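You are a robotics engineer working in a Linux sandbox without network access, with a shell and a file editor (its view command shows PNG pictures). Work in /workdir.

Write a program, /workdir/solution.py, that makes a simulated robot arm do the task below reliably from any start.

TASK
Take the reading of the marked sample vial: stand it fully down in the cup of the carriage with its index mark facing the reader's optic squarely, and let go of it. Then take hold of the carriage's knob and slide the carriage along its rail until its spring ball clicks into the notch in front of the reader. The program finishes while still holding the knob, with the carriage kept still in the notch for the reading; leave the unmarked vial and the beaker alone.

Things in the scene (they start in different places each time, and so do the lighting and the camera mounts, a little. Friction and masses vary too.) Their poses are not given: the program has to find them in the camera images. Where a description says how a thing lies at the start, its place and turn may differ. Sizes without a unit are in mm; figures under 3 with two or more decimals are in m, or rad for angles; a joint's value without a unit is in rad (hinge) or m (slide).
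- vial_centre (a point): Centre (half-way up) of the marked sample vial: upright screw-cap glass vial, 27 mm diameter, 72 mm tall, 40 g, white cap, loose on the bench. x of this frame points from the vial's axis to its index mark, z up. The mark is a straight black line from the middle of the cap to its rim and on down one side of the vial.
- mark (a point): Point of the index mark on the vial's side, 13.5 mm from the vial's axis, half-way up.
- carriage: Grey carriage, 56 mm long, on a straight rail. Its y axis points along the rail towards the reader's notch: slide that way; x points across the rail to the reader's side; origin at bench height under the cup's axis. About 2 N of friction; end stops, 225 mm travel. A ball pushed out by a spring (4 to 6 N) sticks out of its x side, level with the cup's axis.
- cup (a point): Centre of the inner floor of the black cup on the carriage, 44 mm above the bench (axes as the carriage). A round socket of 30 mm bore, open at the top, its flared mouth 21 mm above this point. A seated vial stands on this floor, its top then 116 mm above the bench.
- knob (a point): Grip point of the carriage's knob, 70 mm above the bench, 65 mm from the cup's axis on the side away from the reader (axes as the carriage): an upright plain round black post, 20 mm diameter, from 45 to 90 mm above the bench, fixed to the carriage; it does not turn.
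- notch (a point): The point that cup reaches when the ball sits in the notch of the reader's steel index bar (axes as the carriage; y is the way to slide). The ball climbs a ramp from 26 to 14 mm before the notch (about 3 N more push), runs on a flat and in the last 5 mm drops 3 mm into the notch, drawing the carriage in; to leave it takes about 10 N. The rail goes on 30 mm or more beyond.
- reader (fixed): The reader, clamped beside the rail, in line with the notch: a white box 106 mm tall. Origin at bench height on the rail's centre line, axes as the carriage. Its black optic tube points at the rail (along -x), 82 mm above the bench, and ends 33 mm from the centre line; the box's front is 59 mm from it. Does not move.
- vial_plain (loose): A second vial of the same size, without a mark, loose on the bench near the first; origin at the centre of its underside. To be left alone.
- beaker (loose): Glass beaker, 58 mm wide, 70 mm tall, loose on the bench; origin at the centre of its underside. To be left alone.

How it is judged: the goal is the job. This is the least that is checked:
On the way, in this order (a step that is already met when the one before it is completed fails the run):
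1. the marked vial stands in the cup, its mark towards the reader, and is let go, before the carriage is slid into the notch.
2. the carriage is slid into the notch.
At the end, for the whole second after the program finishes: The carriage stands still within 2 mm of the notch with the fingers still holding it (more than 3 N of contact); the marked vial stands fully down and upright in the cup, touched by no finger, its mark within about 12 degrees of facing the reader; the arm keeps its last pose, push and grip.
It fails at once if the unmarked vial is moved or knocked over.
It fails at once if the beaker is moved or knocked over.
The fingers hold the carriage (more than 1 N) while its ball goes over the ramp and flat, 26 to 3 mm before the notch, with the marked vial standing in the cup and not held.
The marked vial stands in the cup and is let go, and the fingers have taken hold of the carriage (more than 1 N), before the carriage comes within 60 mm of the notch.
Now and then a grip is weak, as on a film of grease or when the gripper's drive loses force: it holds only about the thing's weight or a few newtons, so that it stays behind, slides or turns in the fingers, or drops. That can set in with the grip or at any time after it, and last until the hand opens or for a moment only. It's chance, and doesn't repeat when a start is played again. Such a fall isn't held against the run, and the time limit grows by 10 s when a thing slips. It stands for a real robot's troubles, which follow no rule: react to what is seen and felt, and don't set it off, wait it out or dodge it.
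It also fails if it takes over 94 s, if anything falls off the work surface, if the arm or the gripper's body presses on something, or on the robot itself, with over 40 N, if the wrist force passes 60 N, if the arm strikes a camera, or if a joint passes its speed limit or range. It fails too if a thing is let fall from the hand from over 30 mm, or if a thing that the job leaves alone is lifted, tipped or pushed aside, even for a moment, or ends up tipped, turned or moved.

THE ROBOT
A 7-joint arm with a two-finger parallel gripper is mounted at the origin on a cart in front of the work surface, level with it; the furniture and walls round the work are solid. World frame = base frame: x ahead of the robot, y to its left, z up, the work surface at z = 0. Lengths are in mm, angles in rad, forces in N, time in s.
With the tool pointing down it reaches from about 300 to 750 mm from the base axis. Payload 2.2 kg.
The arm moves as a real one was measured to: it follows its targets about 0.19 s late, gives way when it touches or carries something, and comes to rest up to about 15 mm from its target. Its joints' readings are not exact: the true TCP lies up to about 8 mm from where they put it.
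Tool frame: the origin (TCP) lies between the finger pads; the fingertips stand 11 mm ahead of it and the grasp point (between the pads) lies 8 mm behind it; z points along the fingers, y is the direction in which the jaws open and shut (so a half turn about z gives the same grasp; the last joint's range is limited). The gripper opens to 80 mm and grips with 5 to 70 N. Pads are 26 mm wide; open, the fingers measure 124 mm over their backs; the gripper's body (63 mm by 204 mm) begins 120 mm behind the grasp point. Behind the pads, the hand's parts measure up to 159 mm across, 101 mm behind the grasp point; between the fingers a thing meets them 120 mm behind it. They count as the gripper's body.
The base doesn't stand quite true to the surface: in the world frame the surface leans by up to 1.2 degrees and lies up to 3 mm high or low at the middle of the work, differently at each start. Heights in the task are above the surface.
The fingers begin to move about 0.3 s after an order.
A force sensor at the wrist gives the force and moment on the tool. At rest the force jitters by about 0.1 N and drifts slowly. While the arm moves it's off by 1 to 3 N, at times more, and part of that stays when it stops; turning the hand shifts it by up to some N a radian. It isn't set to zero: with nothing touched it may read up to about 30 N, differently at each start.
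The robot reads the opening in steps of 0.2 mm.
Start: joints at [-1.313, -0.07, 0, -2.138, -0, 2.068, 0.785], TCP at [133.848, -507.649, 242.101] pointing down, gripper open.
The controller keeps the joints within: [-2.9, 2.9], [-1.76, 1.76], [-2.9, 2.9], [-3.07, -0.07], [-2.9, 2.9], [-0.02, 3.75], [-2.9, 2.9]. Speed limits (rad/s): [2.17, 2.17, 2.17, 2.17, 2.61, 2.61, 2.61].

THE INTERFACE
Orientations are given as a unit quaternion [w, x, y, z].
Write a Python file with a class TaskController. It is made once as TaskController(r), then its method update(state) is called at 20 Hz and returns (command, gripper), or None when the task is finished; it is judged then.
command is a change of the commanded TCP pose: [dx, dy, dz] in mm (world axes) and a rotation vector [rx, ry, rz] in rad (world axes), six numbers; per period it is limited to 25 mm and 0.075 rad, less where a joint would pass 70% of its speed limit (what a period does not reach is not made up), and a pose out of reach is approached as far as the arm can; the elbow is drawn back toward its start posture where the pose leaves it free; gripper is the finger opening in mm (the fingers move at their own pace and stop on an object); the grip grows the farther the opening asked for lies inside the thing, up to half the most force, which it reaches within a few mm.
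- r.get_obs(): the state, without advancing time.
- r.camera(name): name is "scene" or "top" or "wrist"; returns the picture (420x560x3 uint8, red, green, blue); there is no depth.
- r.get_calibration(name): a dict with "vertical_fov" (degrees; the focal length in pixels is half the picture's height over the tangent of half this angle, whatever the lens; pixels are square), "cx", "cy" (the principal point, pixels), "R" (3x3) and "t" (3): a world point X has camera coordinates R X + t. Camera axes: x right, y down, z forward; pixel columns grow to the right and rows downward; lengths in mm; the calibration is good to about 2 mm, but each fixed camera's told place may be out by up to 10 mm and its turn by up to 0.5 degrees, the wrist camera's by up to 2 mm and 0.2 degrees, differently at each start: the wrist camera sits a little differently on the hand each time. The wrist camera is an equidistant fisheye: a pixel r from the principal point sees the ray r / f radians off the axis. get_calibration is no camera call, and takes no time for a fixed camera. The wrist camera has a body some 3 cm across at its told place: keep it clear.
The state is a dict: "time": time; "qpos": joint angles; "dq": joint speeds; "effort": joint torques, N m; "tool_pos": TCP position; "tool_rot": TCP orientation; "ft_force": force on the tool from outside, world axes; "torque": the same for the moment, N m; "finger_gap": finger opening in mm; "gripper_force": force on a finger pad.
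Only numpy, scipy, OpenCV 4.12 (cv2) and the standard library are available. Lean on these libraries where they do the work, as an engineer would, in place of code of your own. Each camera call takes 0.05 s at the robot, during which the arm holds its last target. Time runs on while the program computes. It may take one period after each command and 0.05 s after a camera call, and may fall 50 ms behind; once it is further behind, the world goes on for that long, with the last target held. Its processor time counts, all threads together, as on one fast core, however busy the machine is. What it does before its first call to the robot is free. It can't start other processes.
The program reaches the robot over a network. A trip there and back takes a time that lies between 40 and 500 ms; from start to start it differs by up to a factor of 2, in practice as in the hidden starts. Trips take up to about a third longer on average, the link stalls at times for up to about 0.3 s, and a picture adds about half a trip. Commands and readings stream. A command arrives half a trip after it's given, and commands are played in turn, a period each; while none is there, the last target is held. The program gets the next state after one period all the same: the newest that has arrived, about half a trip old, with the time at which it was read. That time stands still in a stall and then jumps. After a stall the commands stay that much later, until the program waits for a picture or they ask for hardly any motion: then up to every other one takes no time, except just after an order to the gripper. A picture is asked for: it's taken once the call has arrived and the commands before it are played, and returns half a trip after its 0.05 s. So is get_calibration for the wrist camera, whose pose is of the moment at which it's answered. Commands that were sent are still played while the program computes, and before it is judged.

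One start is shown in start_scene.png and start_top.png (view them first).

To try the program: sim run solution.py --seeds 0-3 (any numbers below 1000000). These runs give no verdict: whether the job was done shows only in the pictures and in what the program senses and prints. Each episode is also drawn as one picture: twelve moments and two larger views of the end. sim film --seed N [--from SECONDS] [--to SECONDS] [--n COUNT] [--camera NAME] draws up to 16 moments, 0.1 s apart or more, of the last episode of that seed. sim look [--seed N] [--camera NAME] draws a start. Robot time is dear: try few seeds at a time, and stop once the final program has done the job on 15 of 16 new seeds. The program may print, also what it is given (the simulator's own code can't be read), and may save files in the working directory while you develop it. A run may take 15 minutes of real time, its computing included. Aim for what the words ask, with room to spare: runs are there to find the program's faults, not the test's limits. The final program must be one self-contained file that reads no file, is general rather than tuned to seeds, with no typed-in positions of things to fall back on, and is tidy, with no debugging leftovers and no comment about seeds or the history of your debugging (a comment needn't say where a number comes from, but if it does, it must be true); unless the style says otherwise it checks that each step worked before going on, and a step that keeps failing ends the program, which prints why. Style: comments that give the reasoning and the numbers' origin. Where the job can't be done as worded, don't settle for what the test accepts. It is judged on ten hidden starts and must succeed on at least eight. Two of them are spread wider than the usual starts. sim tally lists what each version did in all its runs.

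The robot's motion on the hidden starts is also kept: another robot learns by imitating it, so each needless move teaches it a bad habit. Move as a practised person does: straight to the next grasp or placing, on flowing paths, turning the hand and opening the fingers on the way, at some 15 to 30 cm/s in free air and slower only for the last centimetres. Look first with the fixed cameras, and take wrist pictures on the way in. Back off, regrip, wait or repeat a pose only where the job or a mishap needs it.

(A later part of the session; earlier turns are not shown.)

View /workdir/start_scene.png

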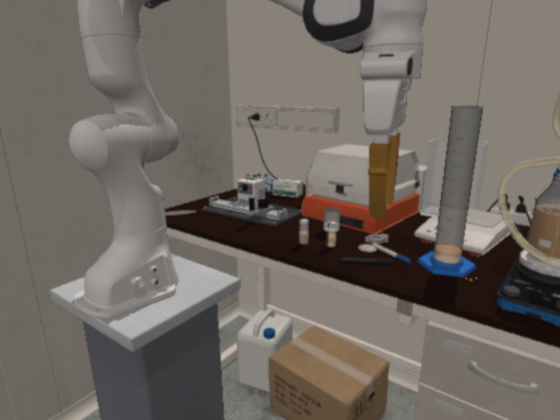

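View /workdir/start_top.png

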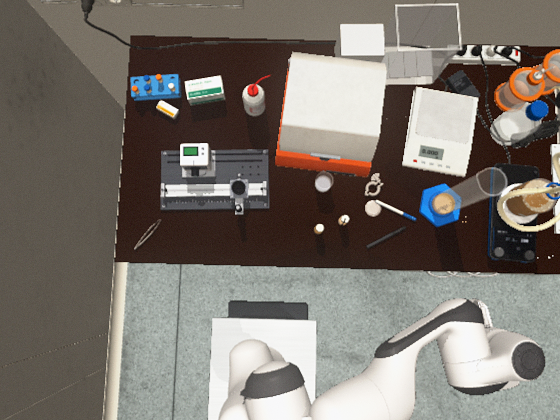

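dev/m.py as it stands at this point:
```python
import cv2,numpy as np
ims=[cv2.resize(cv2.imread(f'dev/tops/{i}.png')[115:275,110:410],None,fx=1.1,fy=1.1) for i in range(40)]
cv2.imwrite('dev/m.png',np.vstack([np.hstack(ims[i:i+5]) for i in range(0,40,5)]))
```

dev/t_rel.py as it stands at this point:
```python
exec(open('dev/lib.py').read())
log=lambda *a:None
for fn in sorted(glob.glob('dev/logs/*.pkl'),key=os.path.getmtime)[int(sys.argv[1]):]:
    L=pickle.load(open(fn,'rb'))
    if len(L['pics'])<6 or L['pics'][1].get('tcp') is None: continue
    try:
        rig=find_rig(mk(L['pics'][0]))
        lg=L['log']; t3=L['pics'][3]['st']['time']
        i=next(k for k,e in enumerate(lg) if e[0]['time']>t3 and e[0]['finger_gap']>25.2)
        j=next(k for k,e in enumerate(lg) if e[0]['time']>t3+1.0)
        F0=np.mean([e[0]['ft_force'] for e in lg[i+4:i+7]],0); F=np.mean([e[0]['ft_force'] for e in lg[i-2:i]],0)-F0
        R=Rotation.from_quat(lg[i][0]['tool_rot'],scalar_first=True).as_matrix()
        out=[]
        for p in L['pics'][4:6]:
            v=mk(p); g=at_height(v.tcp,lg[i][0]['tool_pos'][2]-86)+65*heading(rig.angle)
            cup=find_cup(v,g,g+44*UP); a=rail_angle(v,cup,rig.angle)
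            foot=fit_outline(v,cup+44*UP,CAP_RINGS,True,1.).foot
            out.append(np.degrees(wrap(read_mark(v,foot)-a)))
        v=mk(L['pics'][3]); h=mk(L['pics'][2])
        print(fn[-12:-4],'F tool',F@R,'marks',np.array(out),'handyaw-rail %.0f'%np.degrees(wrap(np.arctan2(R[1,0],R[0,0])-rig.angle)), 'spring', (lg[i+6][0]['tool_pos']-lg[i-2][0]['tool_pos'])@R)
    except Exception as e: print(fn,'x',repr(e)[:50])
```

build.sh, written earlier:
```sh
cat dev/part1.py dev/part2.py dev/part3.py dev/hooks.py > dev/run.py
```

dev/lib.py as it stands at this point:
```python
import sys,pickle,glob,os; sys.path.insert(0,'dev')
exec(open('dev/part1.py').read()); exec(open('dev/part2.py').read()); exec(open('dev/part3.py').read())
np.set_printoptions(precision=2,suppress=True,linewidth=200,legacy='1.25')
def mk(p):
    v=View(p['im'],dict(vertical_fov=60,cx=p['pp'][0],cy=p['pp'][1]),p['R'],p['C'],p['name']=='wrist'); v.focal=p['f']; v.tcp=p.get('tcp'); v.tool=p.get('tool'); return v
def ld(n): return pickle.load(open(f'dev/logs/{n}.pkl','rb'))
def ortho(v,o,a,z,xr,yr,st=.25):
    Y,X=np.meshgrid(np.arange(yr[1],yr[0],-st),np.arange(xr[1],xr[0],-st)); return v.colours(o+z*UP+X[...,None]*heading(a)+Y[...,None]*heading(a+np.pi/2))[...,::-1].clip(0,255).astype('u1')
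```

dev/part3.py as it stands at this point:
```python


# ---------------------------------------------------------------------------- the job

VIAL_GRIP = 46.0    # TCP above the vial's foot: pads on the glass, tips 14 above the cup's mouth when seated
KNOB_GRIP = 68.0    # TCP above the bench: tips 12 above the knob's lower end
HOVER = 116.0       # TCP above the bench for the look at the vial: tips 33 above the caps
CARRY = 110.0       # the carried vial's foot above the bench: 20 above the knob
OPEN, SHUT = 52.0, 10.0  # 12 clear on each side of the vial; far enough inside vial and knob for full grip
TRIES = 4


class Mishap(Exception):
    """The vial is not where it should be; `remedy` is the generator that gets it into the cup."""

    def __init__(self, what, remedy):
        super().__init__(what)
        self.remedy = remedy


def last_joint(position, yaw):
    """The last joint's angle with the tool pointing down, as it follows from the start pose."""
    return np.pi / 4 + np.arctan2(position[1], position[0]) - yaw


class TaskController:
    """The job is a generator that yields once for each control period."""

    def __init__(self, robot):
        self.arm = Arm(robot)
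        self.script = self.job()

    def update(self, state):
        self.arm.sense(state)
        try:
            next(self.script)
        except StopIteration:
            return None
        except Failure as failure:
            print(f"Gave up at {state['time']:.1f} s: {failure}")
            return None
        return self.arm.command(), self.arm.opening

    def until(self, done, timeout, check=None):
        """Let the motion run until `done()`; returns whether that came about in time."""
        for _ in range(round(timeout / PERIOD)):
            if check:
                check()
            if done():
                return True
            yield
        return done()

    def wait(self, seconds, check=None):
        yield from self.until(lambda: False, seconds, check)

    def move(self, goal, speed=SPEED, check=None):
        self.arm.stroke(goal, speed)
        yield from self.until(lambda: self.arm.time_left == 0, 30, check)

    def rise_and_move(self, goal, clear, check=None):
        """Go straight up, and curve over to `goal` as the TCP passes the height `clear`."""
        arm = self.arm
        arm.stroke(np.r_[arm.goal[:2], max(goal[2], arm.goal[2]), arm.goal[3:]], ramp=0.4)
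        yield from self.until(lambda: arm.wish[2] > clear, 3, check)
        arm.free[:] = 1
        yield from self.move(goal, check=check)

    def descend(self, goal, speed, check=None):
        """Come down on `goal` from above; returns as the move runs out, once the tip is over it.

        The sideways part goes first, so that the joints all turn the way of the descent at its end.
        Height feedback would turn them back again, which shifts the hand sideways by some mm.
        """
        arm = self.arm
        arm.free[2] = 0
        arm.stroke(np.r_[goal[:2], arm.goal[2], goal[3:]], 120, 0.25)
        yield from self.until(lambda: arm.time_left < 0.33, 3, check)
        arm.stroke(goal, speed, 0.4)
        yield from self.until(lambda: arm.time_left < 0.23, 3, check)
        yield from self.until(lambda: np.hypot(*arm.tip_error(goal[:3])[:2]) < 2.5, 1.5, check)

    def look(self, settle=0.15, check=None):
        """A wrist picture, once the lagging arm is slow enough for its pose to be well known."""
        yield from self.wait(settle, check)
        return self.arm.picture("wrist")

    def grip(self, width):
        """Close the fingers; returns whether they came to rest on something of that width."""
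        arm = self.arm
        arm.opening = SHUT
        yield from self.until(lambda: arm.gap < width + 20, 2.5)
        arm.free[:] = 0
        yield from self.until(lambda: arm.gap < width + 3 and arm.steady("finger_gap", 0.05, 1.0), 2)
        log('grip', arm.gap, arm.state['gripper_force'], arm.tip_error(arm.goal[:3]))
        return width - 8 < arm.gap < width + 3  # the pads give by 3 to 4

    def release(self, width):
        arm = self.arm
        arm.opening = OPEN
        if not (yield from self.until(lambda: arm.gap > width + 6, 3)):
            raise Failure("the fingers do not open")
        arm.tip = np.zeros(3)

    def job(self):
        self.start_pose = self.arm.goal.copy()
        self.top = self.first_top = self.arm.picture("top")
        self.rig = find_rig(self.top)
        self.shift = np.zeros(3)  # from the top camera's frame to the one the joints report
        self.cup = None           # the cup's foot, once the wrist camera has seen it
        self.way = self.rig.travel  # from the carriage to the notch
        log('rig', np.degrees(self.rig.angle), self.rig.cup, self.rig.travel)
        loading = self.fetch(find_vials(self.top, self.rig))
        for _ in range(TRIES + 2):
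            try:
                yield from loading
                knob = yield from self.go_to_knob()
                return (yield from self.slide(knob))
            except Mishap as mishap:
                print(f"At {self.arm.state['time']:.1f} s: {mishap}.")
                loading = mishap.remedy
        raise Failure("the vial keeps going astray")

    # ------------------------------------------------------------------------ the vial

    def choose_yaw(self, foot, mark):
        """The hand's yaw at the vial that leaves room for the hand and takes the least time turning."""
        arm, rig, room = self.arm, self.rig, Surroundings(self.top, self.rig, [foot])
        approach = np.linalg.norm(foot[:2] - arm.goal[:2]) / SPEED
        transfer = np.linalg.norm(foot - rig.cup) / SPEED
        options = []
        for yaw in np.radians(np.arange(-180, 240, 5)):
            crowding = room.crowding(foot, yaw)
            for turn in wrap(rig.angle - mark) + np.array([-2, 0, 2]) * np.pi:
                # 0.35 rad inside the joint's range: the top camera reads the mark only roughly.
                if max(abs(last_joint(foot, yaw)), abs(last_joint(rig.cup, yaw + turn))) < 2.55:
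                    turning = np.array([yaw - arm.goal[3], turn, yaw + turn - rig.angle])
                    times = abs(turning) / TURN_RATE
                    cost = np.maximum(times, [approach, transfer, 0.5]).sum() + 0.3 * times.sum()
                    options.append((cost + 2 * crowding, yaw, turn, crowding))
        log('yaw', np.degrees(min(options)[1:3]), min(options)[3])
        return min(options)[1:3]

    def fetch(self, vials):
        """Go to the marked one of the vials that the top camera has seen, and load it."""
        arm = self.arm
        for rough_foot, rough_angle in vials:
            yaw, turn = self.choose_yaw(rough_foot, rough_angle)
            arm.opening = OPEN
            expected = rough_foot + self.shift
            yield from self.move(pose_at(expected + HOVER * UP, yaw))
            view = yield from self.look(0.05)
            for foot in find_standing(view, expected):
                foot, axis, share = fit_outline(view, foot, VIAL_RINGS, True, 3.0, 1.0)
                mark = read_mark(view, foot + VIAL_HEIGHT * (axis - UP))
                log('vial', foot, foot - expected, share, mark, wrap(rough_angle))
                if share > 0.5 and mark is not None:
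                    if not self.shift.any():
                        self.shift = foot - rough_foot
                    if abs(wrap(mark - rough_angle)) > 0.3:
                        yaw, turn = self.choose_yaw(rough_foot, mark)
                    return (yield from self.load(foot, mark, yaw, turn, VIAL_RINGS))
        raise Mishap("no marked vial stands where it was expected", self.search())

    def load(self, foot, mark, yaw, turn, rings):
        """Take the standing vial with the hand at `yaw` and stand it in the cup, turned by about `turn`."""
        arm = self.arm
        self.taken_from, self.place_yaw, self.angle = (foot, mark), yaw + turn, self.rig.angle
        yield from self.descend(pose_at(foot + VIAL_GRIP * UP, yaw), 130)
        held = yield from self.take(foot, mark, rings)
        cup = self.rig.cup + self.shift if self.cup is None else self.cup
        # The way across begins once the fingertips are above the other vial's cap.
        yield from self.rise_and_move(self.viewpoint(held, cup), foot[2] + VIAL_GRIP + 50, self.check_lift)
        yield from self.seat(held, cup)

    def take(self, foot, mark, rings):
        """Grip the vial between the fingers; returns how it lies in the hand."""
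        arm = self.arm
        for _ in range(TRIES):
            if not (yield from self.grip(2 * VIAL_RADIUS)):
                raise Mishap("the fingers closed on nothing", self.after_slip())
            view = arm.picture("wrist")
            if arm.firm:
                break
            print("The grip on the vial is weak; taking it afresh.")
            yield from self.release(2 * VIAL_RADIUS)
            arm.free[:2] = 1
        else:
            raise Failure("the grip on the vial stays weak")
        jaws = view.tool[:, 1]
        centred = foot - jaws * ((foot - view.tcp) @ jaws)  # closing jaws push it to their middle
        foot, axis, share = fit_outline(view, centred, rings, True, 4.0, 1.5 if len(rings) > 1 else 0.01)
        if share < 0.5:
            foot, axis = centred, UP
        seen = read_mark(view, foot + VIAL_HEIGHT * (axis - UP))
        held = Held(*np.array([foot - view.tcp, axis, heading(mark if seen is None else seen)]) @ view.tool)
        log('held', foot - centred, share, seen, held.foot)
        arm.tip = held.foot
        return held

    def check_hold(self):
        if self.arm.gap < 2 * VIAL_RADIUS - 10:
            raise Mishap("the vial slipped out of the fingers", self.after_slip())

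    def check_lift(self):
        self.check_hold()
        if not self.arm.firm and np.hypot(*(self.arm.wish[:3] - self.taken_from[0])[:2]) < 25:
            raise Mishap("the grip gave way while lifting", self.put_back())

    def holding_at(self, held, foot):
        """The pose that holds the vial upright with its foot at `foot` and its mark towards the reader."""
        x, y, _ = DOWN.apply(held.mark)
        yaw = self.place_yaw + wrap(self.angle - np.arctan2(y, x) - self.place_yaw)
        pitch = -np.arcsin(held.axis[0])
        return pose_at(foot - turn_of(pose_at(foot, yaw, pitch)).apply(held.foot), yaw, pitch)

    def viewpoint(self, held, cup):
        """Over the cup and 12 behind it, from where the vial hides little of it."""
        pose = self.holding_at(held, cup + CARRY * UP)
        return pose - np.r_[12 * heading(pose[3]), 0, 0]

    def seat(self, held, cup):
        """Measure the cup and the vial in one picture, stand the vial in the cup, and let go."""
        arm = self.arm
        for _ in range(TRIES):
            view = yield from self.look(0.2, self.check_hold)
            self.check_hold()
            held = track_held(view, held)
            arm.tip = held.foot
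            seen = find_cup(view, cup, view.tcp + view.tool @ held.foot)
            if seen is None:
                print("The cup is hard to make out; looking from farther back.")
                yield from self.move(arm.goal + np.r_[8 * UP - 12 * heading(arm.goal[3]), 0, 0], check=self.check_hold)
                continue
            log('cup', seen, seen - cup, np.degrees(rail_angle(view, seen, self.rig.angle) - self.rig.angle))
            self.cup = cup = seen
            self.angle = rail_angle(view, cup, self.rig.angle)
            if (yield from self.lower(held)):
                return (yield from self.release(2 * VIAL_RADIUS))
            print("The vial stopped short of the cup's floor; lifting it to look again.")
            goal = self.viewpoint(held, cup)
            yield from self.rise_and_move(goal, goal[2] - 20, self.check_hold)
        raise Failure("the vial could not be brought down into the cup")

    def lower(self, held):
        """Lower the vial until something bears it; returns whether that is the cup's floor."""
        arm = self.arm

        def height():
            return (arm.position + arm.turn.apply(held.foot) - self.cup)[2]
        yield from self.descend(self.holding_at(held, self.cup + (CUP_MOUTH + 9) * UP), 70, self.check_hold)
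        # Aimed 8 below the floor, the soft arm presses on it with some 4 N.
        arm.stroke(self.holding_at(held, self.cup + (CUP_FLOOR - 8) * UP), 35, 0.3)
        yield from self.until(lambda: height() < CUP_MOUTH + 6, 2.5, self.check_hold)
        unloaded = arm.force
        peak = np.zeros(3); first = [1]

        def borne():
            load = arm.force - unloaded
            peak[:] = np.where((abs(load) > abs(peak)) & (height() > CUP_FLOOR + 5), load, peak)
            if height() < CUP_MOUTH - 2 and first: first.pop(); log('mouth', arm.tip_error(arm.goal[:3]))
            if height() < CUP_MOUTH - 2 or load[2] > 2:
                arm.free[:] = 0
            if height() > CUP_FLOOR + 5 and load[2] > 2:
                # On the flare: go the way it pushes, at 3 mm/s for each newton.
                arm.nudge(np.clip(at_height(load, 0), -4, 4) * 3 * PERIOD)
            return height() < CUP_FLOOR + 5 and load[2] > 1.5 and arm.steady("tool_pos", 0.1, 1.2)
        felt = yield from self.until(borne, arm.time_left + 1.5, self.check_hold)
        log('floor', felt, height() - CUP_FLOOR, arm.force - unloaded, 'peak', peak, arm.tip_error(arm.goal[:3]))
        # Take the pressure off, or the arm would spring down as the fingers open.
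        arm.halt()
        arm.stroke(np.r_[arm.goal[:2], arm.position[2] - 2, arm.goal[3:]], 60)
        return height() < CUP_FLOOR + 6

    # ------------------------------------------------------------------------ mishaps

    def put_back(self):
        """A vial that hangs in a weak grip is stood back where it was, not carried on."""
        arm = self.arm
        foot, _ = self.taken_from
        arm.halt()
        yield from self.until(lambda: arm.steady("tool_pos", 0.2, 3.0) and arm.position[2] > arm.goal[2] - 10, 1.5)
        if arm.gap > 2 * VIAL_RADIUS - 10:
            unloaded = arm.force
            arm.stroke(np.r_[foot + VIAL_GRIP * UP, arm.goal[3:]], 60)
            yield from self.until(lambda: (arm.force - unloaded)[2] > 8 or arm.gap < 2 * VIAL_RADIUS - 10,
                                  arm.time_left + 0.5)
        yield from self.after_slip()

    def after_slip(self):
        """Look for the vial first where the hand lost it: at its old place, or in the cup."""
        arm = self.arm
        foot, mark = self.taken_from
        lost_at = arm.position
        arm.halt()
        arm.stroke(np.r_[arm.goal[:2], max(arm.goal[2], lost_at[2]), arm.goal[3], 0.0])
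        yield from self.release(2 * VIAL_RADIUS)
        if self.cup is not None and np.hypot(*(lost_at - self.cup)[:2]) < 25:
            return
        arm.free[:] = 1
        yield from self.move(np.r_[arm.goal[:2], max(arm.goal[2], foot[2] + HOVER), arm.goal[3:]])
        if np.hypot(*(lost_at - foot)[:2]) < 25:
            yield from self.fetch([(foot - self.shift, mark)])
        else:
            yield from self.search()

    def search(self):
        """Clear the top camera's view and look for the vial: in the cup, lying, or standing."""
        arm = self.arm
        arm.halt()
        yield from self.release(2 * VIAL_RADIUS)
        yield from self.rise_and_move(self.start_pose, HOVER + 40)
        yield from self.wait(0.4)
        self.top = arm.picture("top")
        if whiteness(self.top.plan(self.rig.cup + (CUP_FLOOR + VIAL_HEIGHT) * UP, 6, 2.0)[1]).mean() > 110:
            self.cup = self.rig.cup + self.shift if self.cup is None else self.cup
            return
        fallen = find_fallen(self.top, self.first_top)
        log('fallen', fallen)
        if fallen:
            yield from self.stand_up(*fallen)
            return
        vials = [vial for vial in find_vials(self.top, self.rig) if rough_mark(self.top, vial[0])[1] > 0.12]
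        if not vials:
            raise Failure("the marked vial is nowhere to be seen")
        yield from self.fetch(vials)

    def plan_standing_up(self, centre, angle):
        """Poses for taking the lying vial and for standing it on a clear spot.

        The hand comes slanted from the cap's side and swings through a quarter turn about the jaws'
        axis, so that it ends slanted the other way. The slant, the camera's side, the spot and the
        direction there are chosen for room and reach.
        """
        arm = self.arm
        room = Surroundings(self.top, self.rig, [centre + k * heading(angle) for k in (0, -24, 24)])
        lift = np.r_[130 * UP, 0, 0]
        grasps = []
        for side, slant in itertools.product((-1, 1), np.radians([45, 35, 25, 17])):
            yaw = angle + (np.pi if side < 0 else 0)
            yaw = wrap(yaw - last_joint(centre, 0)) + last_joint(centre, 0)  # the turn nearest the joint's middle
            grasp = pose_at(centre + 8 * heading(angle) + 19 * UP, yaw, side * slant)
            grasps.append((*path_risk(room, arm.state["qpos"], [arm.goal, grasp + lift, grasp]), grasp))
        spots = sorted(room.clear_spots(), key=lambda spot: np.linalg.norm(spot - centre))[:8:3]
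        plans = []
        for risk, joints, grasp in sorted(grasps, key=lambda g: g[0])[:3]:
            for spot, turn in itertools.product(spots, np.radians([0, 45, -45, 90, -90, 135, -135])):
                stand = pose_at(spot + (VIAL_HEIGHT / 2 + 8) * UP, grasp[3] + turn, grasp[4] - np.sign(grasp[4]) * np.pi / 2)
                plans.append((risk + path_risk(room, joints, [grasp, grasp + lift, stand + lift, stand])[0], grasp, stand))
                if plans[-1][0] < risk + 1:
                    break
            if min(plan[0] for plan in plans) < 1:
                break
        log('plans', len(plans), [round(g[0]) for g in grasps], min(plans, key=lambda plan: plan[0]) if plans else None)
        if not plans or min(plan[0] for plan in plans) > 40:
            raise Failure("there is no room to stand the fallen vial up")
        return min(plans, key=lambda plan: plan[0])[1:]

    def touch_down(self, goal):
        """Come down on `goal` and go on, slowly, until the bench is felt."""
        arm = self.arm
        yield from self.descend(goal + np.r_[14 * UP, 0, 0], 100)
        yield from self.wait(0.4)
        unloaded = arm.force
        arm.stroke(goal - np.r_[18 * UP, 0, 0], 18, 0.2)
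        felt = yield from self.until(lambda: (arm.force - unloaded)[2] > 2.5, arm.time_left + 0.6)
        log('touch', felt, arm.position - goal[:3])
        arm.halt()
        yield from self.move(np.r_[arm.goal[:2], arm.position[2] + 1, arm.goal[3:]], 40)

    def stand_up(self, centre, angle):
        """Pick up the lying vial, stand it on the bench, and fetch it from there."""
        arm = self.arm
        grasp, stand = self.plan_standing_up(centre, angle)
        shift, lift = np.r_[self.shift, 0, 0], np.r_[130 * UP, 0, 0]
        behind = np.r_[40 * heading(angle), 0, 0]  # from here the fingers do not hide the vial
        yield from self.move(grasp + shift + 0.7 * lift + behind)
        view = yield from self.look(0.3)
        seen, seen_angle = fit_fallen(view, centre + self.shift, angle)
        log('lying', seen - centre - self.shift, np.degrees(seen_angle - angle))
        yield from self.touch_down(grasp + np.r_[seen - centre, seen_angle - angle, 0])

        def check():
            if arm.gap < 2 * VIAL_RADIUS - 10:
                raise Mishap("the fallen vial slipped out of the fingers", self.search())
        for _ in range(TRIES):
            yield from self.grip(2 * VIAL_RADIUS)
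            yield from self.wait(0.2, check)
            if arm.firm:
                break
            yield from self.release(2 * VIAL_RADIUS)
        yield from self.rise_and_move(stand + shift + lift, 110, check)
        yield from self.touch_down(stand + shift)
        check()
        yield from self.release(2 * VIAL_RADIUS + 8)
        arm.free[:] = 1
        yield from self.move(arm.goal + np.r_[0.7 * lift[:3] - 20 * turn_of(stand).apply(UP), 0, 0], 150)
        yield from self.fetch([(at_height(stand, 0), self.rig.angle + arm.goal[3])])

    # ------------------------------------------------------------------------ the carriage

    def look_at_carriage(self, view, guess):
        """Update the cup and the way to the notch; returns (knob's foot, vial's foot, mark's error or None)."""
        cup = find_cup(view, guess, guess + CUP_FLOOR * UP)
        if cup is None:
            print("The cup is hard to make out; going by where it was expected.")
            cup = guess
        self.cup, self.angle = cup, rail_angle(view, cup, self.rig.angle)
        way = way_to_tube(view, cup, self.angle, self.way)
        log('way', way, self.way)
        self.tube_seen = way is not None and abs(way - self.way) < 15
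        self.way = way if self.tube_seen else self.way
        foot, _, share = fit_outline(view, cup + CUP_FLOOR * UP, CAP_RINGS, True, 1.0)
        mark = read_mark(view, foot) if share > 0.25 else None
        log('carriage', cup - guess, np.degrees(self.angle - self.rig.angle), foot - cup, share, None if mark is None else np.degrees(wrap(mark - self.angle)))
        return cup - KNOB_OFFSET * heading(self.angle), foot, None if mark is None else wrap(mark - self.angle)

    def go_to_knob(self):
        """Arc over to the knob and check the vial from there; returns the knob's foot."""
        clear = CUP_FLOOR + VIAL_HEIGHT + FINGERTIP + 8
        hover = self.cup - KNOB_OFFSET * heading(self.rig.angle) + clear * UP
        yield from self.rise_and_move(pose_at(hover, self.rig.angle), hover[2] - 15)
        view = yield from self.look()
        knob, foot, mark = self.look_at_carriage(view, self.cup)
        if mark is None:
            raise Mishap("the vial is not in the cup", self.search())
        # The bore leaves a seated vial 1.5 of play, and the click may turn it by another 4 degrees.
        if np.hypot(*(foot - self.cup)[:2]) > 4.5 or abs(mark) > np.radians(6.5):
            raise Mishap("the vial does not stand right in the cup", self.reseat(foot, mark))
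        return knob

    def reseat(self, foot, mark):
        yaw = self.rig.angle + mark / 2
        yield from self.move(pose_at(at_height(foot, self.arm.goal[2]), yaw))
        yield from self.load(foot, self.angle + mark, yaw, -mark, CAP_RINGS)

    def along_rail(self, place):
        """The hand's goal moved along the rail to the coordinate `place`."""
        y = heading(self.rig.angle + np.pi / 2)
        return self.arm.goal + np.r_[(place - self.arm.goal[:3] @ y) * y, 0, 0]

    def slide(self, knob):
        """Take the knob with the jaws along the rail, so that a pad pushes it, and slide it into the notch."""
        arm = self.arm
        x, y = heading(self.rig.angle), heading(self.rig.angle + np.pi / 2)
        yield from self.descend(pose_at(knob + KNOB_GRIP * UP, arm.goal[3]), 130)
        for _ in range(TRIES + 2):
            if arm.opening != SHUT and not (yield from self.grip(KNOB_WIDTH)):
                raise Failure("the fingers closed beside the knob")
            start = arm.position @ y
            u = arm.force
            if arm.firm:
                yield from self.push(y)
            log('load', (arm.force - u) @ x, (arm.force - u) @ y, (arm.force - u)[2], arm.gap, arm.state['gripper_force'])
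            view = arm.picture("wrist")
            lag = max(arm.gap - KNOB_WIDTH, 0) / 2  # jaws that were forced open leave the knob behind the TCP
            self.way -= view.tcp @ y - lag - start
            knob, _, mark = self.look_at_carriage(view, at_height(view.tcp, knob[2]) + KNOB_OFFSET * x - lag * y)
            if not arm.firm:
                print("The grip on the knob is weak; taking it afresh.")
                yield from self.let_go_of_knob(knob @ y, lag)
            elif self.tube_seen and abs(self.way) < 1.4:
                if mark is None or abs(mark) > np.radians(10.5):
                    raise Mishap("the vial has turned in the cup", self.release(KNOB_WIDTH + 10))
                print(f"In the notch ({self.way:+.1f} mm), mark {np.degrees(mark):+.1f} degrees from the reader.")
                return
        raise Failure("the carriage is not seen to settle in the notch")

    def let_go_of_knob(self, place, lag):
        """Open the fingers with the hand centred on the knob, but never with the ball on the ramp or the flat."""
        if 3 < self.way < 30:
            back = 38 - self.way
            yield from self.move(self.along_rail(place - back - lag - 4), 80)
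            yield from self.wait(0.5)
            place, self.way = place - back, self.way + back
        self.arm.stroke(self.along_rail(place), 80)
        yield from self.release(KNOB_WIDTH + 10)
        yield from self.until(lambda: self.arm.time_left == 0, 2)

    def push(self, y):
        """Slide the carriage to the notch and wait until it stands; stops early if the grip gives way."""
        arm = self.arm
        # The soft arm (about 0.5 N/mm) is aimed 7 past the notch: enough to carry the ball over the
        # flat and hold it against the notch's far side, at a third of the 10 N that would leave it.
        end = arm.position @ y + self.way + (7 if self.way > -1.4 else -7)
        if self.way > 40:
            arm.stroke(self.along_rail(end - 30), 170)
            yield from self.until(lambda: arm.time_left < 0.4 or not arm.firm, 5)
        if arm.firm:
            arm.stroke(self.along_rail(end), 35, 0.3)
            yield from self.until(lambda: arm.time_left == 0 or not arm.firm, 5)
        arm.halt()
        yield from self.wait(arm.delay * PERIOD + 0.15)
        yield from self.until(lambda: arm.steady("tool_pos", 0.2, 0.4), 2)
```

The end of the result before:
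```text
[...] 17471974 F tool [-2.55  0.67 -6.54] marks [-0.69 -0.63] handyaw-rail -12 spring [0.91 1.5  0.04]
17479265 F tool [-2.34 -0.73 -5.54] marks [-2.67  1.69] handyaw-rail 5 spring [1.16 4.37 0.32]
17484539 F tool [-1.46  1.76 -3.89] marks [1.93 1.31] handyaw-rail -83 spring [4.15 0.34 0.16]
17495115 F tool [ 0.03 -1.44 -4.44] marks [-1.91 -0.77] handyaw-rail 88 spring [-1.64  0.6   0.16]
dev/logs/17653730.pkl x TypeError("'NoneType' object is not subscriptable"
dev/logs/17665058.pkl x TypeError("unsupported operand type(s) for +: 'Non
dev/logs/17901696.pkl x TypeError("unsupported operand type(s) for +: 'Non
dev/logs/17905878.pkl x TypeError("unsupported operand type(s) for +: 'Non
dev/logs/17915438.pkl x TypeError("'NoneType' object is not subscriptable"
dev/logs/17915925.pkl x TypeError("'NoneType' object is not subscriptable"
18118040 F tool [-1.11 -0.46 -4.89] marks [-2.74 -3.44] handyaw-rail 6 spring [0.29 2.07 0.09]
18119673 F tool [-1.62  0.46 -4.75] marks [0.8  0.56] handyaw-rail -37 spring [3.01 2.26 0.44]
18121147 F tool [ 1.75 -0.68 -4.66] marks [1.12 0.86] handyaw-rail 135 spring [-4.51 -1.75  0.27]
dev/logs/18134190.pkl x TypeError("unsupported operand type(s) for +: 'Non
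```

```bash
cd /workdir; python3 - <<'E'
s=open('dev/part3.py').read()
old=s[s.index("        # The bore leaves a seated vial 1.5 of play"):s.index("    def along_rail")]
new='''        if np.hypot(*(foot - self.cup)[:2]) > 4.5:  # the bore leaves a seated vial 1.5 of play
            raise Mishap("the vial is not down in the cup", self.reseat(foot, mark))
        if abs(mark) > np.radians(7):  # of the 12 allowed; the click can turn it by 4 more
            raise Mishap("the vial turned as it was let go", self.twist(foot, mark))
        return knob

    def reseat(self, foot, mark):
        """Lift the vial off the cup and lower it again."""
        yaw = self.rig.angle + mark / 2
        yield from self.move(pose_at(at_height(foot, self.arm.goal[2]), yaw))
        yield from self.load(foot, self.angle + mark, yaw, -mark, CAP_RINGS)

    def twist(self, foot, mark):
        """Turn the vial where it stands in the cup."""
        arm = self.arm
        yaw = self.rig.angle + mark / 2
        self.taken_from, self.place_yaw = (foot, self.angle + mark), yaw - mark
        yield from self.move(pose_at(at_height(foot, arm.goal[2]), yaw))
        yield from self.descend(pose_at(foot + VIAL_GRIP * UP, yaw), 130)
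        held = yield from self.take(foot, self.angle + mark, CAP_RINGS)
        yield from self.move(np.r_[arm.goal[:3], self.holding_at(held, foot)[3], arm.goal[4]])
        yield from self.release(2 * VIAL_RADIUS)

'''
s=s.replace(old,new)
open('dev/part3.py','w').write(s)
E
cat > dev/faults.py <<'E'

# dev only: injected faults
_up3 = TaskController.update
_F = dict(weak=False, used=False, n=0)
_ha = TaskController.holding_at
def _ha2(self, held, foot):
    p = _ha(self, held, foot)
    if not _F['used']:
        if 'mark' in MODE: p[3] += 0.35
        if 'offset' in MODE and foot[2] < 100: p[:2] += OFF
    return p
TaskController.holding_at = _ha2
_lo = TaskController.lower
def _lo2(self, held):
    _F['lowering'] = True
    r = yield from _lo(self, held)
    _F['lowering'] = False
    if 'mark' in MODE or 'offset' in MODE: _F['used'] = True
    return r
TaskController.lower = _lo2
_sl = TaskController.slide
def _sl2(self, knob):
    _F['knob'] = knob
    return (yield from _sl(self, knob))
TaskController.slide = _sl2
def _u3(self, st):
    a = self.arm
    if 'knob' in MODE and 'knob' in _F and not _F.get('kused') and st['gripper_force'] > 3:
        y = heading(self.rig.angle + np.pi / 2)
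        if self.rig.travel - (st['tool_pos'] - _F['knob']) @ y < AT:
            _F['weak'] = _F['kused'] = True; print('weak knob', st['time'])
    if 'lift' in MODE and not _F.get('lused') and hasattr(self, 'taken_from') and st['gripper_force'] > 15 and a.wish[2] > self.taken_from[0][2] + VIAL_GRIP + AT:
        _F['weak'] = _F['lused'] = True; print('weak lift', st['time'])
    if 'cupdrop' in MODE and not _F.get('lused') and _F.get('lowering') and st['tool_pos'][2] < AT:
        _F['weak'] = _F['lused'] = True; print('drop', st['time'])
    if _F['weak'] and a.opening != SHUT: _F['weak'] = False
    if _F['weak']: st = dict(st, gripper_force=min(st['gripper_force'], 2.5))
    r = _up3(self, st)
    if r is not None and _F['weak'] and LOOSE and a.opening == SHUT:
        _F['n'] += 1
        if _F['n'] < NLOOSE: return r[0], LOOSE
    return r
TaskController.update = _u3
E
sh dev/build.sh
mk(){ (cat dev/run.py; echo "LOOSE=0; NLOOSE=999; $2"; cat dev/faults.py) > dev/run_$1.py; }
mk a "MODE=['mark','knob']; AT=90"; mk b "MODE=['offset','knob']; AT=22; OFF=np.array([7.,6.])"; mk c "MODE=['lift']; AT=3; LOOSE=28.5"; mk d "MODE=['cupdrop']; AT=135; LOOSE=29; NLOOSE=12"
i=24; for m in a b c d; do sim run dev/run_$m.py --seeds $i 2>&1 | grep -v -e cupfit -e track; i=$((i+1)); done
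```

```text
seed 24: ran (24.27 s, 0.12 s of it while the program computed)
  peaks (forces smoothed over 0.04 s; joint_speed as a share of its limit): {'wrist_N': 8.09, 'joint_speed': 0.3}
  printed:
    0.21 rig 0.2 [522.56 180.71   0.  ] 143.98
    0.21 yaw [ 15.  -14.8] 0.01
    3.46 vial [525.22 -72.45   3.47] [  7.9  -18.82   3.47] 0.89 0.32 0.26
    5.11 grip 24.33 34.99 [-0.64  0.08 -2.48]
    5.28 held [-0.06  1.47 -0.88] 0.97 0.31 [ 0.84 -1.43 44.4 ]
    7.55 cup [534.89 162.42   6.61] [4.43 0.53 3.14] 1.3
    9.10 mouth [ 0.39  0.47 26.43]
    9.70 floor True -0.01 [-0.63 -0.58  3.19] peak [-0.46 -0.29  0.49] [1.23 0.25 7.99]
    11.72 way 143.98 143.98
    11.72 carriage [0.93 2.24 0.67] 1.2 [ 0.56 -0.78 43.11] 0.93 19.24
    At 11.7 s: the vial turned as it was let go.
    13.78 grip 24.33 35.0 [-0.8  -0.85 -3.62]
    13.94 held [-1.07  2.27 -0.32] 0.71 0.37 [ 0.31 -2.42 42.68]
    16.71 way 143.23 143.98
    16.71 carriage [ 0.37 -0.12  1.05] 1.1 [ 0.86 -0.2  42.97] 0.9 -0.11
    18.31 grip 17.33 35.0 [-0.89  0.55 -3.64]
    weak knob 19.2583
    19.91 load 0.65 -0.15 -0.26 17.17 2.5
    20.08 way 36.98 37.23
    20.08 carriage [-0.16  3.27  1.18] 1.5 [ 0.57 -0.16 42.58] 0.92 0.12
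    20.43 load 0.05 -0.1 -0.07 17.17 2.5
    20.60 way 36.95 36.95
    20.60 carriage [-0.16  3.25  0.03] 1.5 [ 0.57 -0.15 42.53] 0.92 0.2
    20.95 load -0.11 -0.08 0.24 17.17 2.5
    21.12 way 36.94 36.94
    21.12 carriage [-0.17  3.25  0.06] 1.5 [ 0.59 -0.17 42.54] 0.9 0.05
    21.48 load -0.13 -0.01 0.04 17.17 2.5
    21.83 way 36.88 37.0
    21.83 carriage [-0.17  3.23  0.13] 1.5 [ 0.62 -0.13 42.52] 0.92 -0.36
    22.18 load 0.05 0.05 0.09 17.17 2.5
    22.36 way 36.86 36.86
    22.36 carriage [-0.18  3.25  0.06] 1.5 [ 0.59 -0.13 42.44] 0.92 -0.44
    22.71 load 0.04 0.16 0.07 17.17 2.5
    22.88 way 36.84 36.84
    22.88 carriage [-0.21  3.22  0.34] 1.5 [ 0.66 -0.1  42.17] 0.94 -0.36
    Gave up at 22.7 s: the carriage is not seen to settle in the notch
    LOG /workdir/dev/logs/18284349.pkl delay 3
seed 24 drawn, picture: /workdir/pics/film_31_24.png
1 run
seed 25: ran (27.03 s, 0.19 s of it while the program computed)
  peaks (forces smoothed over 0.04 s; joint_speed as a share of its limit): {'wrist_N': 17.72, 'joint_speed': 0.58}
  printed:
    0.24 rig -3.0 [501.18  31.62  -0.  ] 141.34
    0.24 yaw [  85. -153.] 0.1
    3.37 vial [ 498.33 -251.7     1.76] [ 2.95 -6.36  1.76] 0.81 2.77 2.62
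    4.92 grip 24.33 34.97 [-0.76  0.02 -2.43]
    5.11 held [-2.07  0.74  0.61] 0.93 2.78 [ 0.19 -2.13 42.96]
    8.76 cup [513.71  30.56   1.65] [ 9.57  5.3  -0.11] 1.6
    10.45 mouth [ 0.68 -0.   26.88]
    12.50 floor False 18.46 [-0.22  0.19 14.13] peak [-3.77  0.48 17.66] [15.26 -0.98 26.46]
    The vial stopped short of the cup's floor; lifting it to look again.
    13.86 cup [513.92  30.67   1.14] [ 0.21  0.12 -0.51] 1.3
    15.51 mouth [ 0.05  0.65 25.13]
    16.11 floor True -0.67 [-0.81  0.14  2.87] peak [ 0.38 -0.44 -0.41] [0.96 1.6  7.33]
    18.96 way 141.09 141.34
    18.96 carriage [-3.6   1.92  0.41] 1.4 [ 2.24  0.36 44.94] 0.76 0.55
    20.55 grip 17.17 35.0 [-0.48  0.65 -1.25]
    weak knob 22.0083
    22.71 load 0.91 -4.9 -0.61 17.17 2.5
    22.90 way 18.91 17.29
    22.90 carriage [0.68 2.93 0.13] 1.4 [ 2.18  0.05 44.75] 0.89 0.59
    23.25 load -0.21 0.09 0.02 17.17 2.5
    23.43 way 19.06 18.94
    23.43 carriage [0.68 2.9  0.13] 1.4 [ 2.14  0.11 44.49] 0.89 0.54
    23.78 load -0.08 0.21 0.15 17.17 2.5
    23.99 way 18.94 19.06
    23.99 carriage [0.69 2.9  0.03] 1.4 [ 2.08  0.13 44.22] 0.89 1.06
    24.34 load -0.02 -0.0 0.04 17.17 2.5
    24.53 way 19.06 18.94
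    24.53 carriage [0.67 2.91 0.15] 1.4 [ 2.1   0.16 44.23] 0.92 1.12
    24.89 load -0.01 -0.03 0.03 17.17 2.5
    25.07 way 18.95 19.07
    25.07 carriage [ 0.67  2.91 -0.02] 1.4 [ 2.12  0.14 44.28] 0.9 1.31
    25.43 load -0.1 -0.06 0.05 17.17 2.5
    25.63 way 19.08 18.95
    25.63 carriage [ 0.68  2.91 -0.1 ] 1.4 [ 2.1   0.16 44.35] 0.92 1.34
    Gave up at 25.4 s: the carriage is not seen to settle in the notch
    LOG /workdir/dev/logs/18341949.pkl delay 3
seed 25 drawn, picture: /workdir/pics/film_32_25.png
1 run
seed 26: ran (22.38 s, 0.07 s of it while the program computed)
  peaks (forces smoothed over 0.04 s; joint_speed as a share of its limit): {'wrist_N': 8.39, 'joint_speed': 0.5}
  printed:
    0.21 rig 4.4 [568.39 158.62  -0.  ] 148.82
    0.21 yaw [ 35.  -70.6] 0.0
    2.61 vial [ 368.94 -222.32    0.35] [  6.71 -12.43   0.35] 0.92 1.29 1.31
    4.16 grip 24.33 34.99 [ 1.08  1.33 -0.98]
    4.33 held [0.27 0.29 0.12] 0.9 1.29 [-1.69 -0.09 44.89]
    weak lift 4.475
    At 4.5 s: the grip gave way while lifting.
    6.62 yaw [ 40.   -69.76] 0.0
    7.25 vial [ 368.42 -223.91    0.16] [-0.52 -1.59 -0.19] 0.88 1.29 1.29
    8.75 grip 24.33 34.98 [-0.71  0.76 -3.51]
    8.93 held [1.3  1.37 0.22] 0.88 1.3 [ 1.57 -0.24 42.3 ]
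    11.95 cup [579.95 150.83  -1.03] [ 4.85  4.64 -1.38] 1.3
    13.70 mouth [ 0.96 -1.2  26.9 ]
    14.40 floor True -2.08 [-2.52  0.29  7.1 ] peak [-0.84 -0.55  0.89] [ 1.3  -0.46  5.92]
    16.68 way 146.57 148.82
    16.68 carriage [-1.46  0.13  0.58] 1.6 [ 0.51  1.14 44.85] 0.57 -3.19
    18.27 grip 15.9 35.0 [-0.28  0.79 -1.46]
    20.88 load 0.72 -3.5 -0.02 15.9 35.01
    21.04 way 0.08 -2.79
    21.04 carriage [ 0.14  2.47 -0.95] 1.9 [ 0.46  1.02 45.26] 0.71 -3.57
    In the notch (+0.1 mm), mark -3.6 degrees from the reader.
    LOG /workdir/dev/logs/18396116.pkl delay 3
seed 26 drawn, picture: /workdir/pics/film_33_26.png
1 run
seed 27: ran (24.31 s, 0.26 s of it while the program computed)
  peaks (forces smoothed over 0.04 s; joint_speed as a share of its limit): {'wrist_N': 6.46, 'joint_speed': 0.32}
  printed:
    0.25 rig -3.8 [534.66  54.96   0.  ] 171.78
    0.25 yaw [-100.   101.2] 0.0
    3.15 vial [ 462.42 -178.06    1.31] [-9.73  0.87  1.31] 0.93 -1.55 -1.83
    4.70 grip 24.33 34.99 [ 0.67 -0.36 -1.17]
    4.90 held [-0.81  2.4   0.51] 0.94 -1.56 [-2.39  1.22 44.5 ]
    7.45 cup [529.58  50.9    4.57] [ 4.66 -4.93  3.26] 1.1
    drop 8.45
    9.25 mouth [ 0.63  0.52 26.67]
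    11.35 floor False -8.41 [-0.44  0.77  1.08] peak [-0.88  0.31  4.37] [ 0.81  0.41 -0.41]
    13.45 way 172.66 171.78
    13.45 carriage [-0.16  2.08  1.29] 0.1 [-0.23 -1.22 43.48] 0.9 12.44
    At 13.4 s: the vial turned as it was let go.
    15.55 grip 23.37 34.99 [-1.04  0.44 -3.3 ]
    15.75 held [-0.33 -0.68 -1.51] 0.72 0.17 [ 0.79  0.66 44.2 ]
    18.54 way 173.53 172.66
    18.54 carriage [ 0.1  -0.18 -0.75] 0.1 [ 0.04 -0.93 43.88] 0.93 -2.83
    20.14 grip 16.06 34.99 [-0.79  1.05 -3.6 ]
    22.69 load -0.02 -5.11 1.6 16.06 35.0
    22.90 way -0.51 -0.76
    22.90 carriage [0.81 0.11 2.97] 1.2 [-0.21  0.08 43.23] 0.9 -2.54
    In the notch (-0.5 mm), mark -2.5 degrees from the reader.
    LOG /workdir/dev/logs/18483909.pkl delay 3
seed 27 drawn, picture: /workdir/pics/film_34_27.png
1 run
```

```bash
cd /workdir; python3 - <<'E'
s=open('dev/faults.py').read()
s=s.replace("    if _F['weak']: st = dict(st, gripper_force=min(st['gripper_force'], 2.5))\n","")
s+='''_se = Arm.sense
def _se2(self, st):
    _se(self, dict(st, gripper_force=min(st['gripper_force'], 2.5)) if _F['weak'] else st)
Arm.sense = _se2
'''
open('dev/faults.py','w').write(s)
s=open('dev/part3.py').read()
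s=s.replace("""            return height() < CUP_FLOOR + 5 and load[2] > 1.5 and arm.steady("tool_pos", 0.1, 1.2)
""","""            if load[2] > 8:  # caught on the rim
                return True
            return height() < CUP_FLOOR + 5 and load[2] > 1.5 and arm.steady("tool_pos", 0.1, 1.2)
""")
open('dev/part3.py','w').write(s)
E
sh dev/build.sh
mk(){ (cat dev/run.py; echo "LOOSE=0; NLOOSE=999; $2"; cat dev/faults.py) > dev/run_$1.py; }
mk a "MODE=['knob']; AT=400"; mk b "MODE=['offset','knob']; AT=22; OFF=np.array([-4.,4.])"; mk c "MODE=['knob']; AT=100; LOOSE=21"; mk d "MODE=['knob']; AT=6"
for p in a:31 b:33 c:37 d:28; do sim run dev/run_${p%:*}.py --seeds ${p#*:} 2>&1 | grep -v -e cupfit -e track; done
```

```text
seed 31: ran (21.67 s, 0.41 s of it while the program computed)
  peaks (forces smoothed over 0.04 s; joint_speed as a share of its limit): {'wrist_N': 6.4, 'joint_speed': 0.58}
  printed:
    0.23 rig -1.0 [586.51 129.02   0.  ] 103.95
    0.23 yaw [ 150. -156.] 0.02
    4.32 vial [ 482.69 -176.78    0.65] [-12.27  -9.21   0.65] 0.94 2.64 2.71
    5.97 grip 24.33 35.0 [ 0.8   0.09 -1.31]
    6.15 held [2.11 0.4  0.88] 0.96 2.65 [-0.88  1.43 43.96]
    9.82 cup [576.5  115.09   7.42] [ 2.26 -4.71  6.77] 1.4
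    11.43 mouth [ 0.48 -0.02 26.6 ]
    12.18 floor True -2.36 [-0.72  0.85  1.66] peak [-0.51  0.81  2.65] [-0.07  1.06  5.64]
    14.44 way 103.32 103.95
    14.44 carriage [-0.39  2.14 -0.66] 1.5 [-0.33 -0.49 42.83] 0.94 -4.39
    weak knob 16.0417
    16.09 grip 17.17 2.5 [-0.83  1.35 -1.51]
    16.09 load 0.0 0.0 0.0 17.17 2.5
    16.28 way 105.95 103.33
    16.28 carriage [0.33 0.48 0.75] 1.6 [ 0.07 -0.7  42.32] 0.72 -4.52
    The grip on the knob is weak; taking it afresh.
    17.83 grip 17.17 35.0 [ 1.65  0.45 -0.02]
    20.08 load 0.67 -4.69 0.94 17.17 35.0
    20.27 way 0.04 -0.96
    20.27 carriage [-2.05  0.42  0.53] 1.6 [-0.47 -0.   42.24] 0.82 -4.09
    In the notch (+0.0 mm), mark -4.1 degrees from the reader.
    LOG /workdir/dev/logs/18546469.pkl delay 3
seed 31 drawn, picture: /workdir/pics/film_35_31.png
1 run
seed 33: ran (23.77 s, 0.25 s of it while the program computed)
  peaks (forces smoothed over 0.04 s; joint_speed as a share of its limit): {'wrist_N': 6.19, 'joint_speed': 0.63}
  printed:
    0.26 rig -7.0 [526.72 123.17  -0.  ] 151.05
    0.26 yaw [  45. -112.] 0.0
    2.95 vial [ 430.93 -218.57    1.07] [-0.95 -4.17  1.07] 0.93 2.17 1.83
    2.95 yaw [  45.   -131.11] 0.0
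    4.57 grip 24.33 35.04 [-0.3   0.88 -1.02]
    4.78 held [ 0.25  0.47 -0.28] 0.94 2.16 [-0.42 -0.15 45.46]
    8.09 cup [530.62 115.42  -1.18] [ 4.85 -3.58 -2.25] 2.3
    9.69 mouth [ 0.14  0.28 25.8 ]
    10.34 floor True -1.0 [-0.93  0.56  7.87] peak [ 0.49 -0.43  1.18] [ 2.35 -0.36  7.  ]
    13.25 way 148.17 151.05
    13.25 carriage [-0.91  3.19  0.26] 2.6 [ 0.87  1.73 44.38] 0.94 -3.19
    14.85 grip 17.33 35.0 [-0.73  1.05 -1.16]
    weak knob 16.45
    17.05 load -0.0 -6.42 0.75 17.33 2.5
    17.26 way 16.95 14.45
    17.26 carriage [0.92 2.85 0.13] 2.6 [ 0.64  1.22 43.5 ] 0.93 -3.15
    The grip on the knob is weak; taking it afresh.
    20.21 grip 17.17 35.0 [1.28 0.7  0.3 ]
    22.21 load -0.41 -4.03 1.05 17.17 35.0
    22.42 way 0.21 0.71
    22.42 carriage [-3.15  3.08  3.08] 2.6 [ 1.07  2.09 41.38] 0.83 -3.43
    In the notch (+0.2 mm), mark -3.4 degrees from the reader.
    LOG /workdir/dev/logs/18595852.pkl delay 3
seed 33 drawn, picture: /workdir/pics/film_36_33.png
1 run
seed 37: ran (21.17 s, 0.19 s of it while the program computed)
  peaks (forces smoothed over 0.04 s; joint_speed as a share of its limit): {'wrist_N': 6.35, 'joint_speed': 0.59}
  printed:
    0.24 rig 4.8 [620.46 138.95  -0.  ] 155.67
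    0.24 yaw [ 60.  -95.2] 0.0
    3.08 vial [ 492.64 -240.91   -0.95] [-12.29 -13.68  -0.95] 0.89 1.75 1.75
    4.72 grip 24.33 34.99 [ 0.6  -0.27 -0.79]
    4.92 held [0.72 1.61 2.78] 0.9 1.74 [ 1.48 -0.2  42.65]
    7.86 cup [617.06 130.28  -3.91] [ 8.89  5.02 -2.96] 0.2
    9.66 mouth [ 1.04 -1.1  25.9 ]
    10.31 floor True -1.27 [-2.2   0.77  7.88] peak [-1.71  0.97  3.2 ] [0.57 0.25 6.73]
    12.70 way 152.55 155.67
    12.70 carriage [-1.29  0.4   0.96] 1.0 [ 0.22  1.63 43.13] 0.96 -6.4
    14.30 grip 17.33 35.01 [-0.09  0.9  -0.88]
    weak knob 15.3
    16.05 load 1.32 -2.19 -0.74 20.99 0.32
    16.24 way 42.55 37.68
    16.24 carriage [-0.63  1.32 -1.02] 1.2 [ 0.19  1.2  42.27] 0.9 -5.96
    The grip on the knob is weak; taking it afresh.
    17.69 grip 17.33 34.99 [ 1.88 -0.08 -1.98]
    19.59 load -0.26 -2.25 -1.12 17.17 34.96
    19.78 way 0.56 0.31
    19.78 carriage [-0.9   1.45 -0.46] 1.3 [ 0.13  1.53 42.41] 0.93 -6.07
    In the notch (+0.6 mm), mark -6.1 degrees from the reader.
    LOG /workdir/dev/logs/18633773.pkl delay 3
seed 37 drawn, picture: /workdir/pics/film_37_37.png
1 run
seed 28: ran (26.51 s, 0.31 s of it while the program computed)
  peaks (forces smoothed over 0.04 s; joint_speed as a share of its limit): {'wrist_N': 8.1, 'joint_speed': 0.42}
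  printed:
    0.21 rig -10.6 [567.97 131.45   0.  ] 136.79
    0.21 yaw [ 45.  -60.6] 0.0
    2.96 vial [ 481.44 -243.61    1.77] [ -4.48 -18.73   1.77] 0.9 0.76 0.87
    4.61 grip 24.33 34.96 [-0.23  0.32 -1.3 ]
    The grip on the vial is weak; taking it afresh.
    6.08 grip 23.37 35.0 [-0.01 -2.76 -0.81]
    6.25 held [-0.1   1.26 -0.17] 0.94 0.75 [ 2.76 -0.97 45.37]
    9.07 cup [572.8  111.88   6.25] [ 9.31 -0.84  4.48] 1.0
    10.88 mouth [ 0.49 -0.56 25.59]
    11.53 floor True -2.7 [-1.63  0.65  5.24] peak [-0.48 -0.52  1.48] [-0.24  0.48  5.3 ]
    13.55 way 136.16 136.79
    13.55 carriage [0.23 1.44 0.23] 1.0 [-0.48  0.04 43.21] 0.94 -8.96
    At 13.6 s: the vial turned as it was let go.
    15.65 grip 23.37 35.0 [-0.65  0.14 -3.17]
    15.82 held [-0.03  1.96 -1.85] 0.83 -0.32 [-0.13 -1.92 44.77]
    18.34 way 135.91 136.16
    18.34 carriage [0.55 0.09 0.29] 1.1 [ 0.36  1.36 43.42] 0.92 -1.14
    19.94 grip 16.06 35.0 [-0.75  0.51 -3.55]
    weak knob 22.0917
    22.39 load 0.76 -4.36 0.57 16.06 2.5
    22.57 way 0.22 -1.16
    22.57 carriage [-0.11  2.21  1.76] 1.2 [ 0.16  1.69 42.02] 0.88 -1.36
    The grip on the knob is weak; taking it afresh.
    24.12 grip 16.06 35.0 [ 1.   -1.16 -2.58]
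    24.93 load 0.37 -0.89 0.4 16.06 34.99
    25.09 way 0.26 0.13
    25.09 carriage [-0.77  2.34  0.52] 1.2 [ 0.24  1.73 41.81] 0.88 -1.08
    In the notch (+0.3 mm), mark -1.1 degrees from the reader.
    LOG /workdir/dev/logs/18681015.pkl delay 3
seed 28 drawn, picture: /workdir/pics/film_38_28.png
1 run
```

```bash
cd /workdir; python3 - <<'E'
s=open('dev/part3.py').read()
old=s[s.index("        # Aimed 8 below the floor"):s.index("    # ------------------------------------------------------------------------ mishaps")]
new='''        # Aimed 4 below the floor, the soft arm presses on it with 2 to 4 N. More than that also
        # loads the vial sideways, and it then rolls along a pad as the fingers open.
        arm.stroke(self.holding_at(held, self.cup + (CUP_FLOOR - 4) * UP), 35, 0.3)
        yield from self.until(lambda: height() < CUP_MOUTH + 6, 2.5, self.check_hold)
        unloaded = arm.force

        def borne():
            load = arm.force - unloaded
            if height() < CUP_MOUTH - 2 or load[2] > 2:
                arm.free[:] = 0
            if height() < CUP_FLOOR + 5:
                return arm.steady("tool_pos", 0.1, 1.2 if load[2] > 1.5 else 0.3)
            if load[2] > 2:  # on the flare: go the way it pushes, at 3 mm/s for each newton
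                arm.nudge(np.clip(at_height(load, 0), -4, 4) * 3 * PERIOD)
            return load[2] > 8  # caught on the rim
        felt = yield from self.until(borne, arm.time_left + 1.5, self.check_hold)
        log('floor', felt, height() - CUP_FLOOR, arm.force - unloaded, arm.tip_error(arm.goal[:3]))
        arm.halt()
        return height() < CUP_FLOOR + 5

'''
s=s.replace(old,new)
open('dev/part3.py','w').write(s)
E
sh dev/build.sh;  sim run dev/run.py --seeds 21,28,37,31 2>&1 | grep -v -e cupfit -e track -e way -e rig -e yaw -e drawn; python3 dev/t_rel.py -4
```

```text
seed 21: ran (24.65 s, 0.13 s of it while the program computed)
  peaks (forces smoothed over 0.04 s; joint_speed as a share of its limit): {'wrist_N': 6.7, 'joint_speed': 0.49}
  printed:
    2.62 vial [ 348.58 -269.71    5.82] [-12.82 -11.41   5.82] 0.86 2.89 2.79
    4.22 grip 24.33 34.99 [ 0.06  1.7  -2.15]
    4.43 held [0.04 1.74 2.56] 0.92 2.88 [ 0.56  0.43 41.25]
    8.40 cup [541.56 168.83   2.04] [ 5.37 -8.42 -3.79] 2.0
    10.65 floor True 0.03 [-0.69 -0.14  2.62] [0.91 0.61 4.03]
    13.77 carriage [-0.69  3.62 -0.14] 1.6 [ 1.38  1.94 43.83] 0.94 7.04
    At 13.8 s: the vial turned as it was let go.
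    15.87 grip 24.33 34.98 [-1.01 -0.19 -2.84]
    16.07 held [0.98 1.53 0.12] 0.85 -0.02 [ 1.4  -1.62 43.12]
    18.54 carriage [0.12 0.26 0.53] 1.6 [ 1.64  1.56 43.77] 0.96 2.11
    20.14 grip 17.33 35.01 [-0.99  0.97 -3.25]
    23.09 load 0.85 -1.9 -1.05 17.33 35.01
    23.30 carriage [ 0.93  1.68 -1.24] 1.9 [ 1.43  1.57 43.2 ] 0.96 1.51
    In the notch (+0.3 mm), mark +1.5 degrees from the reader.
    LOG /workdir/dev/logs/18760700.pkl delay 3
seed 28: ran (17.65 s, 0.19 s of it while the program computed)
  peaks (forces smoothed over 0.04 s; joint_speed as a share of its limit): {'wrist_N': 7.2, 'joint_speed': 0.43}
  printed:
    2.94 vial [ 481.42 -243.67    1.72] [ -4.51 -18.79   1.72] 0.9 0.76 0.87
    4.59 grip 24.33 34.96 [-0.23  0.32 -1.3 ]
    4.76 held [1.31 2.21 2.06] 0.97 0.76 [ 1.94 -0.67 42.95]
    7.58 cup [572.66 112.18   5.87] [ 9.2  -0.48  4.15] 1.0
    9.98 floor True -0.75 [-1.45  0.42  3.91] [0.33 0.12 3.25]
    12.00 carriage [0.75 1.17 0.54] 1.1 [-0.31  0.3  43.25] 0.93 -0.11
    13.60 grip 17.17 35.0 [-0.57  0.57 -2.81]
    16.05 load 1.3 -3.75 -0.01 17.17 35.0
    16.23 carriage [-0.09  2.26  1.64] 1.2 [-0.29  0.73 42.47] 0.9 -0.92
    In the notch (+0.2 mm), mark -0.9 degrees from the reader.
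    LOG /workdir/dev/logs/18751419.pkl delay 3
seed 37: ran (19.09 s, 0.24 s of it while the program computed)
  peaks (forces smoothed over 0.04 s; joint_speed as a share of its limit): {'wrist_N': 6.35, 'joint_speed': 0.58}
  printed:
    3.08 vial [ 492.64 -240.91   -0.95] [-12.29 -13.68  -0.95] 0.89 1.75 1.75
    4.78 grip 24.33 35.0 [ 0.67 -0.3  -0.7 ]
    4.97 held [0.67 1.48 2.41] 0.89 1.74 [ 1.36 -0.18 43.08]
    7.91 cup [617.05 130.26  -3.81] [ 8.88  5.   -2.86] 0.3
    10.41 floor True -1.62 [-0.86  1.13  2.1 ] [-0.26  0.63  2.38]
    12.80 carriage [-1.32  0.45  0.52] 1.1 [ 0.13  2.1  43.13] 0.96 -0.55
    14.40 grip 17.33 35.01 [-0.1   0.95 -0.9 ]
    17.55 load 0.86 -2.39 -0.52 17.33 34.99
    17.75 carriage [-0.16  1.59 -1.83] 1.3 [ 0.09  1.62 42.65] 0.9 1.52
    In the notch (+0.5 mm), mark +1.5 degrees from the reader.
    LOG /workdir/dev/logs/18751602.pkl delay 3
seed 31: ran (19.85 s, 0.21 s of it while the program computed)
  peaks (forces smoothed over 0.04 s; joint_speed as a share of its limit): {'wrist_N': 5.97, 'joint_speed': 0.58}
  printed:
    4.25 vial [ 482.73 -176.8     0.78] [-12.23  -9.24   0.78] 0.94 2.64 2.71
    5.90 grip 24.33 35.0 [ 0.79  0.1  -1.32]
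    6.08 held [1.94 0.51 0.83] 0.96 2.65 [-0.76  1.44 43.96]
    9.78 cup [576.44 115.28   7.52] [ 2.15 -4.5   6.75] 1.4
    12.01 floor True -2.21 [-0.98  0.7   2.96] [-0.08  0.92  1.79]
    14.29 carriage [-0.39  1.9  -0.49] 1.4 [-0.23 -0.58 42.8 ] 0.92 -6.05
    15.89 grip 17.17 35.0 [-0.83  1.34 -1.57]
    18.24 load -0.12 -3.67 1.34 17.17 35.0
    18.43 carriage [0.54 0.37 1.6 ] 1.6 [-0.29 -0.17 42.23] 0.82 -7.3
    In the notch (+0.1 mm), mark -7.3 degrees from the reader.
    LOG /workdir/dev/logs/18752871.pkl delay 3
4 run
dev/logs/18751419.pkl x TypeError("unsupported operand type(s) for +: 'Non
18751602 F tool [-2.29  0.66 -4.5 ] marks [-0.55  1.52] handyaw-rail -41 spring [3.49 2.31 2.5 ]
18752871 F tool [-1.11 -0.77 -3.55] marks [-6.05 -7.31] handyaw-rail -1 spring [0.89 2.68 0.72]
dev/logs/18760700.pkl x TypeError("unsupported operand type(s) for +: 'Non
```

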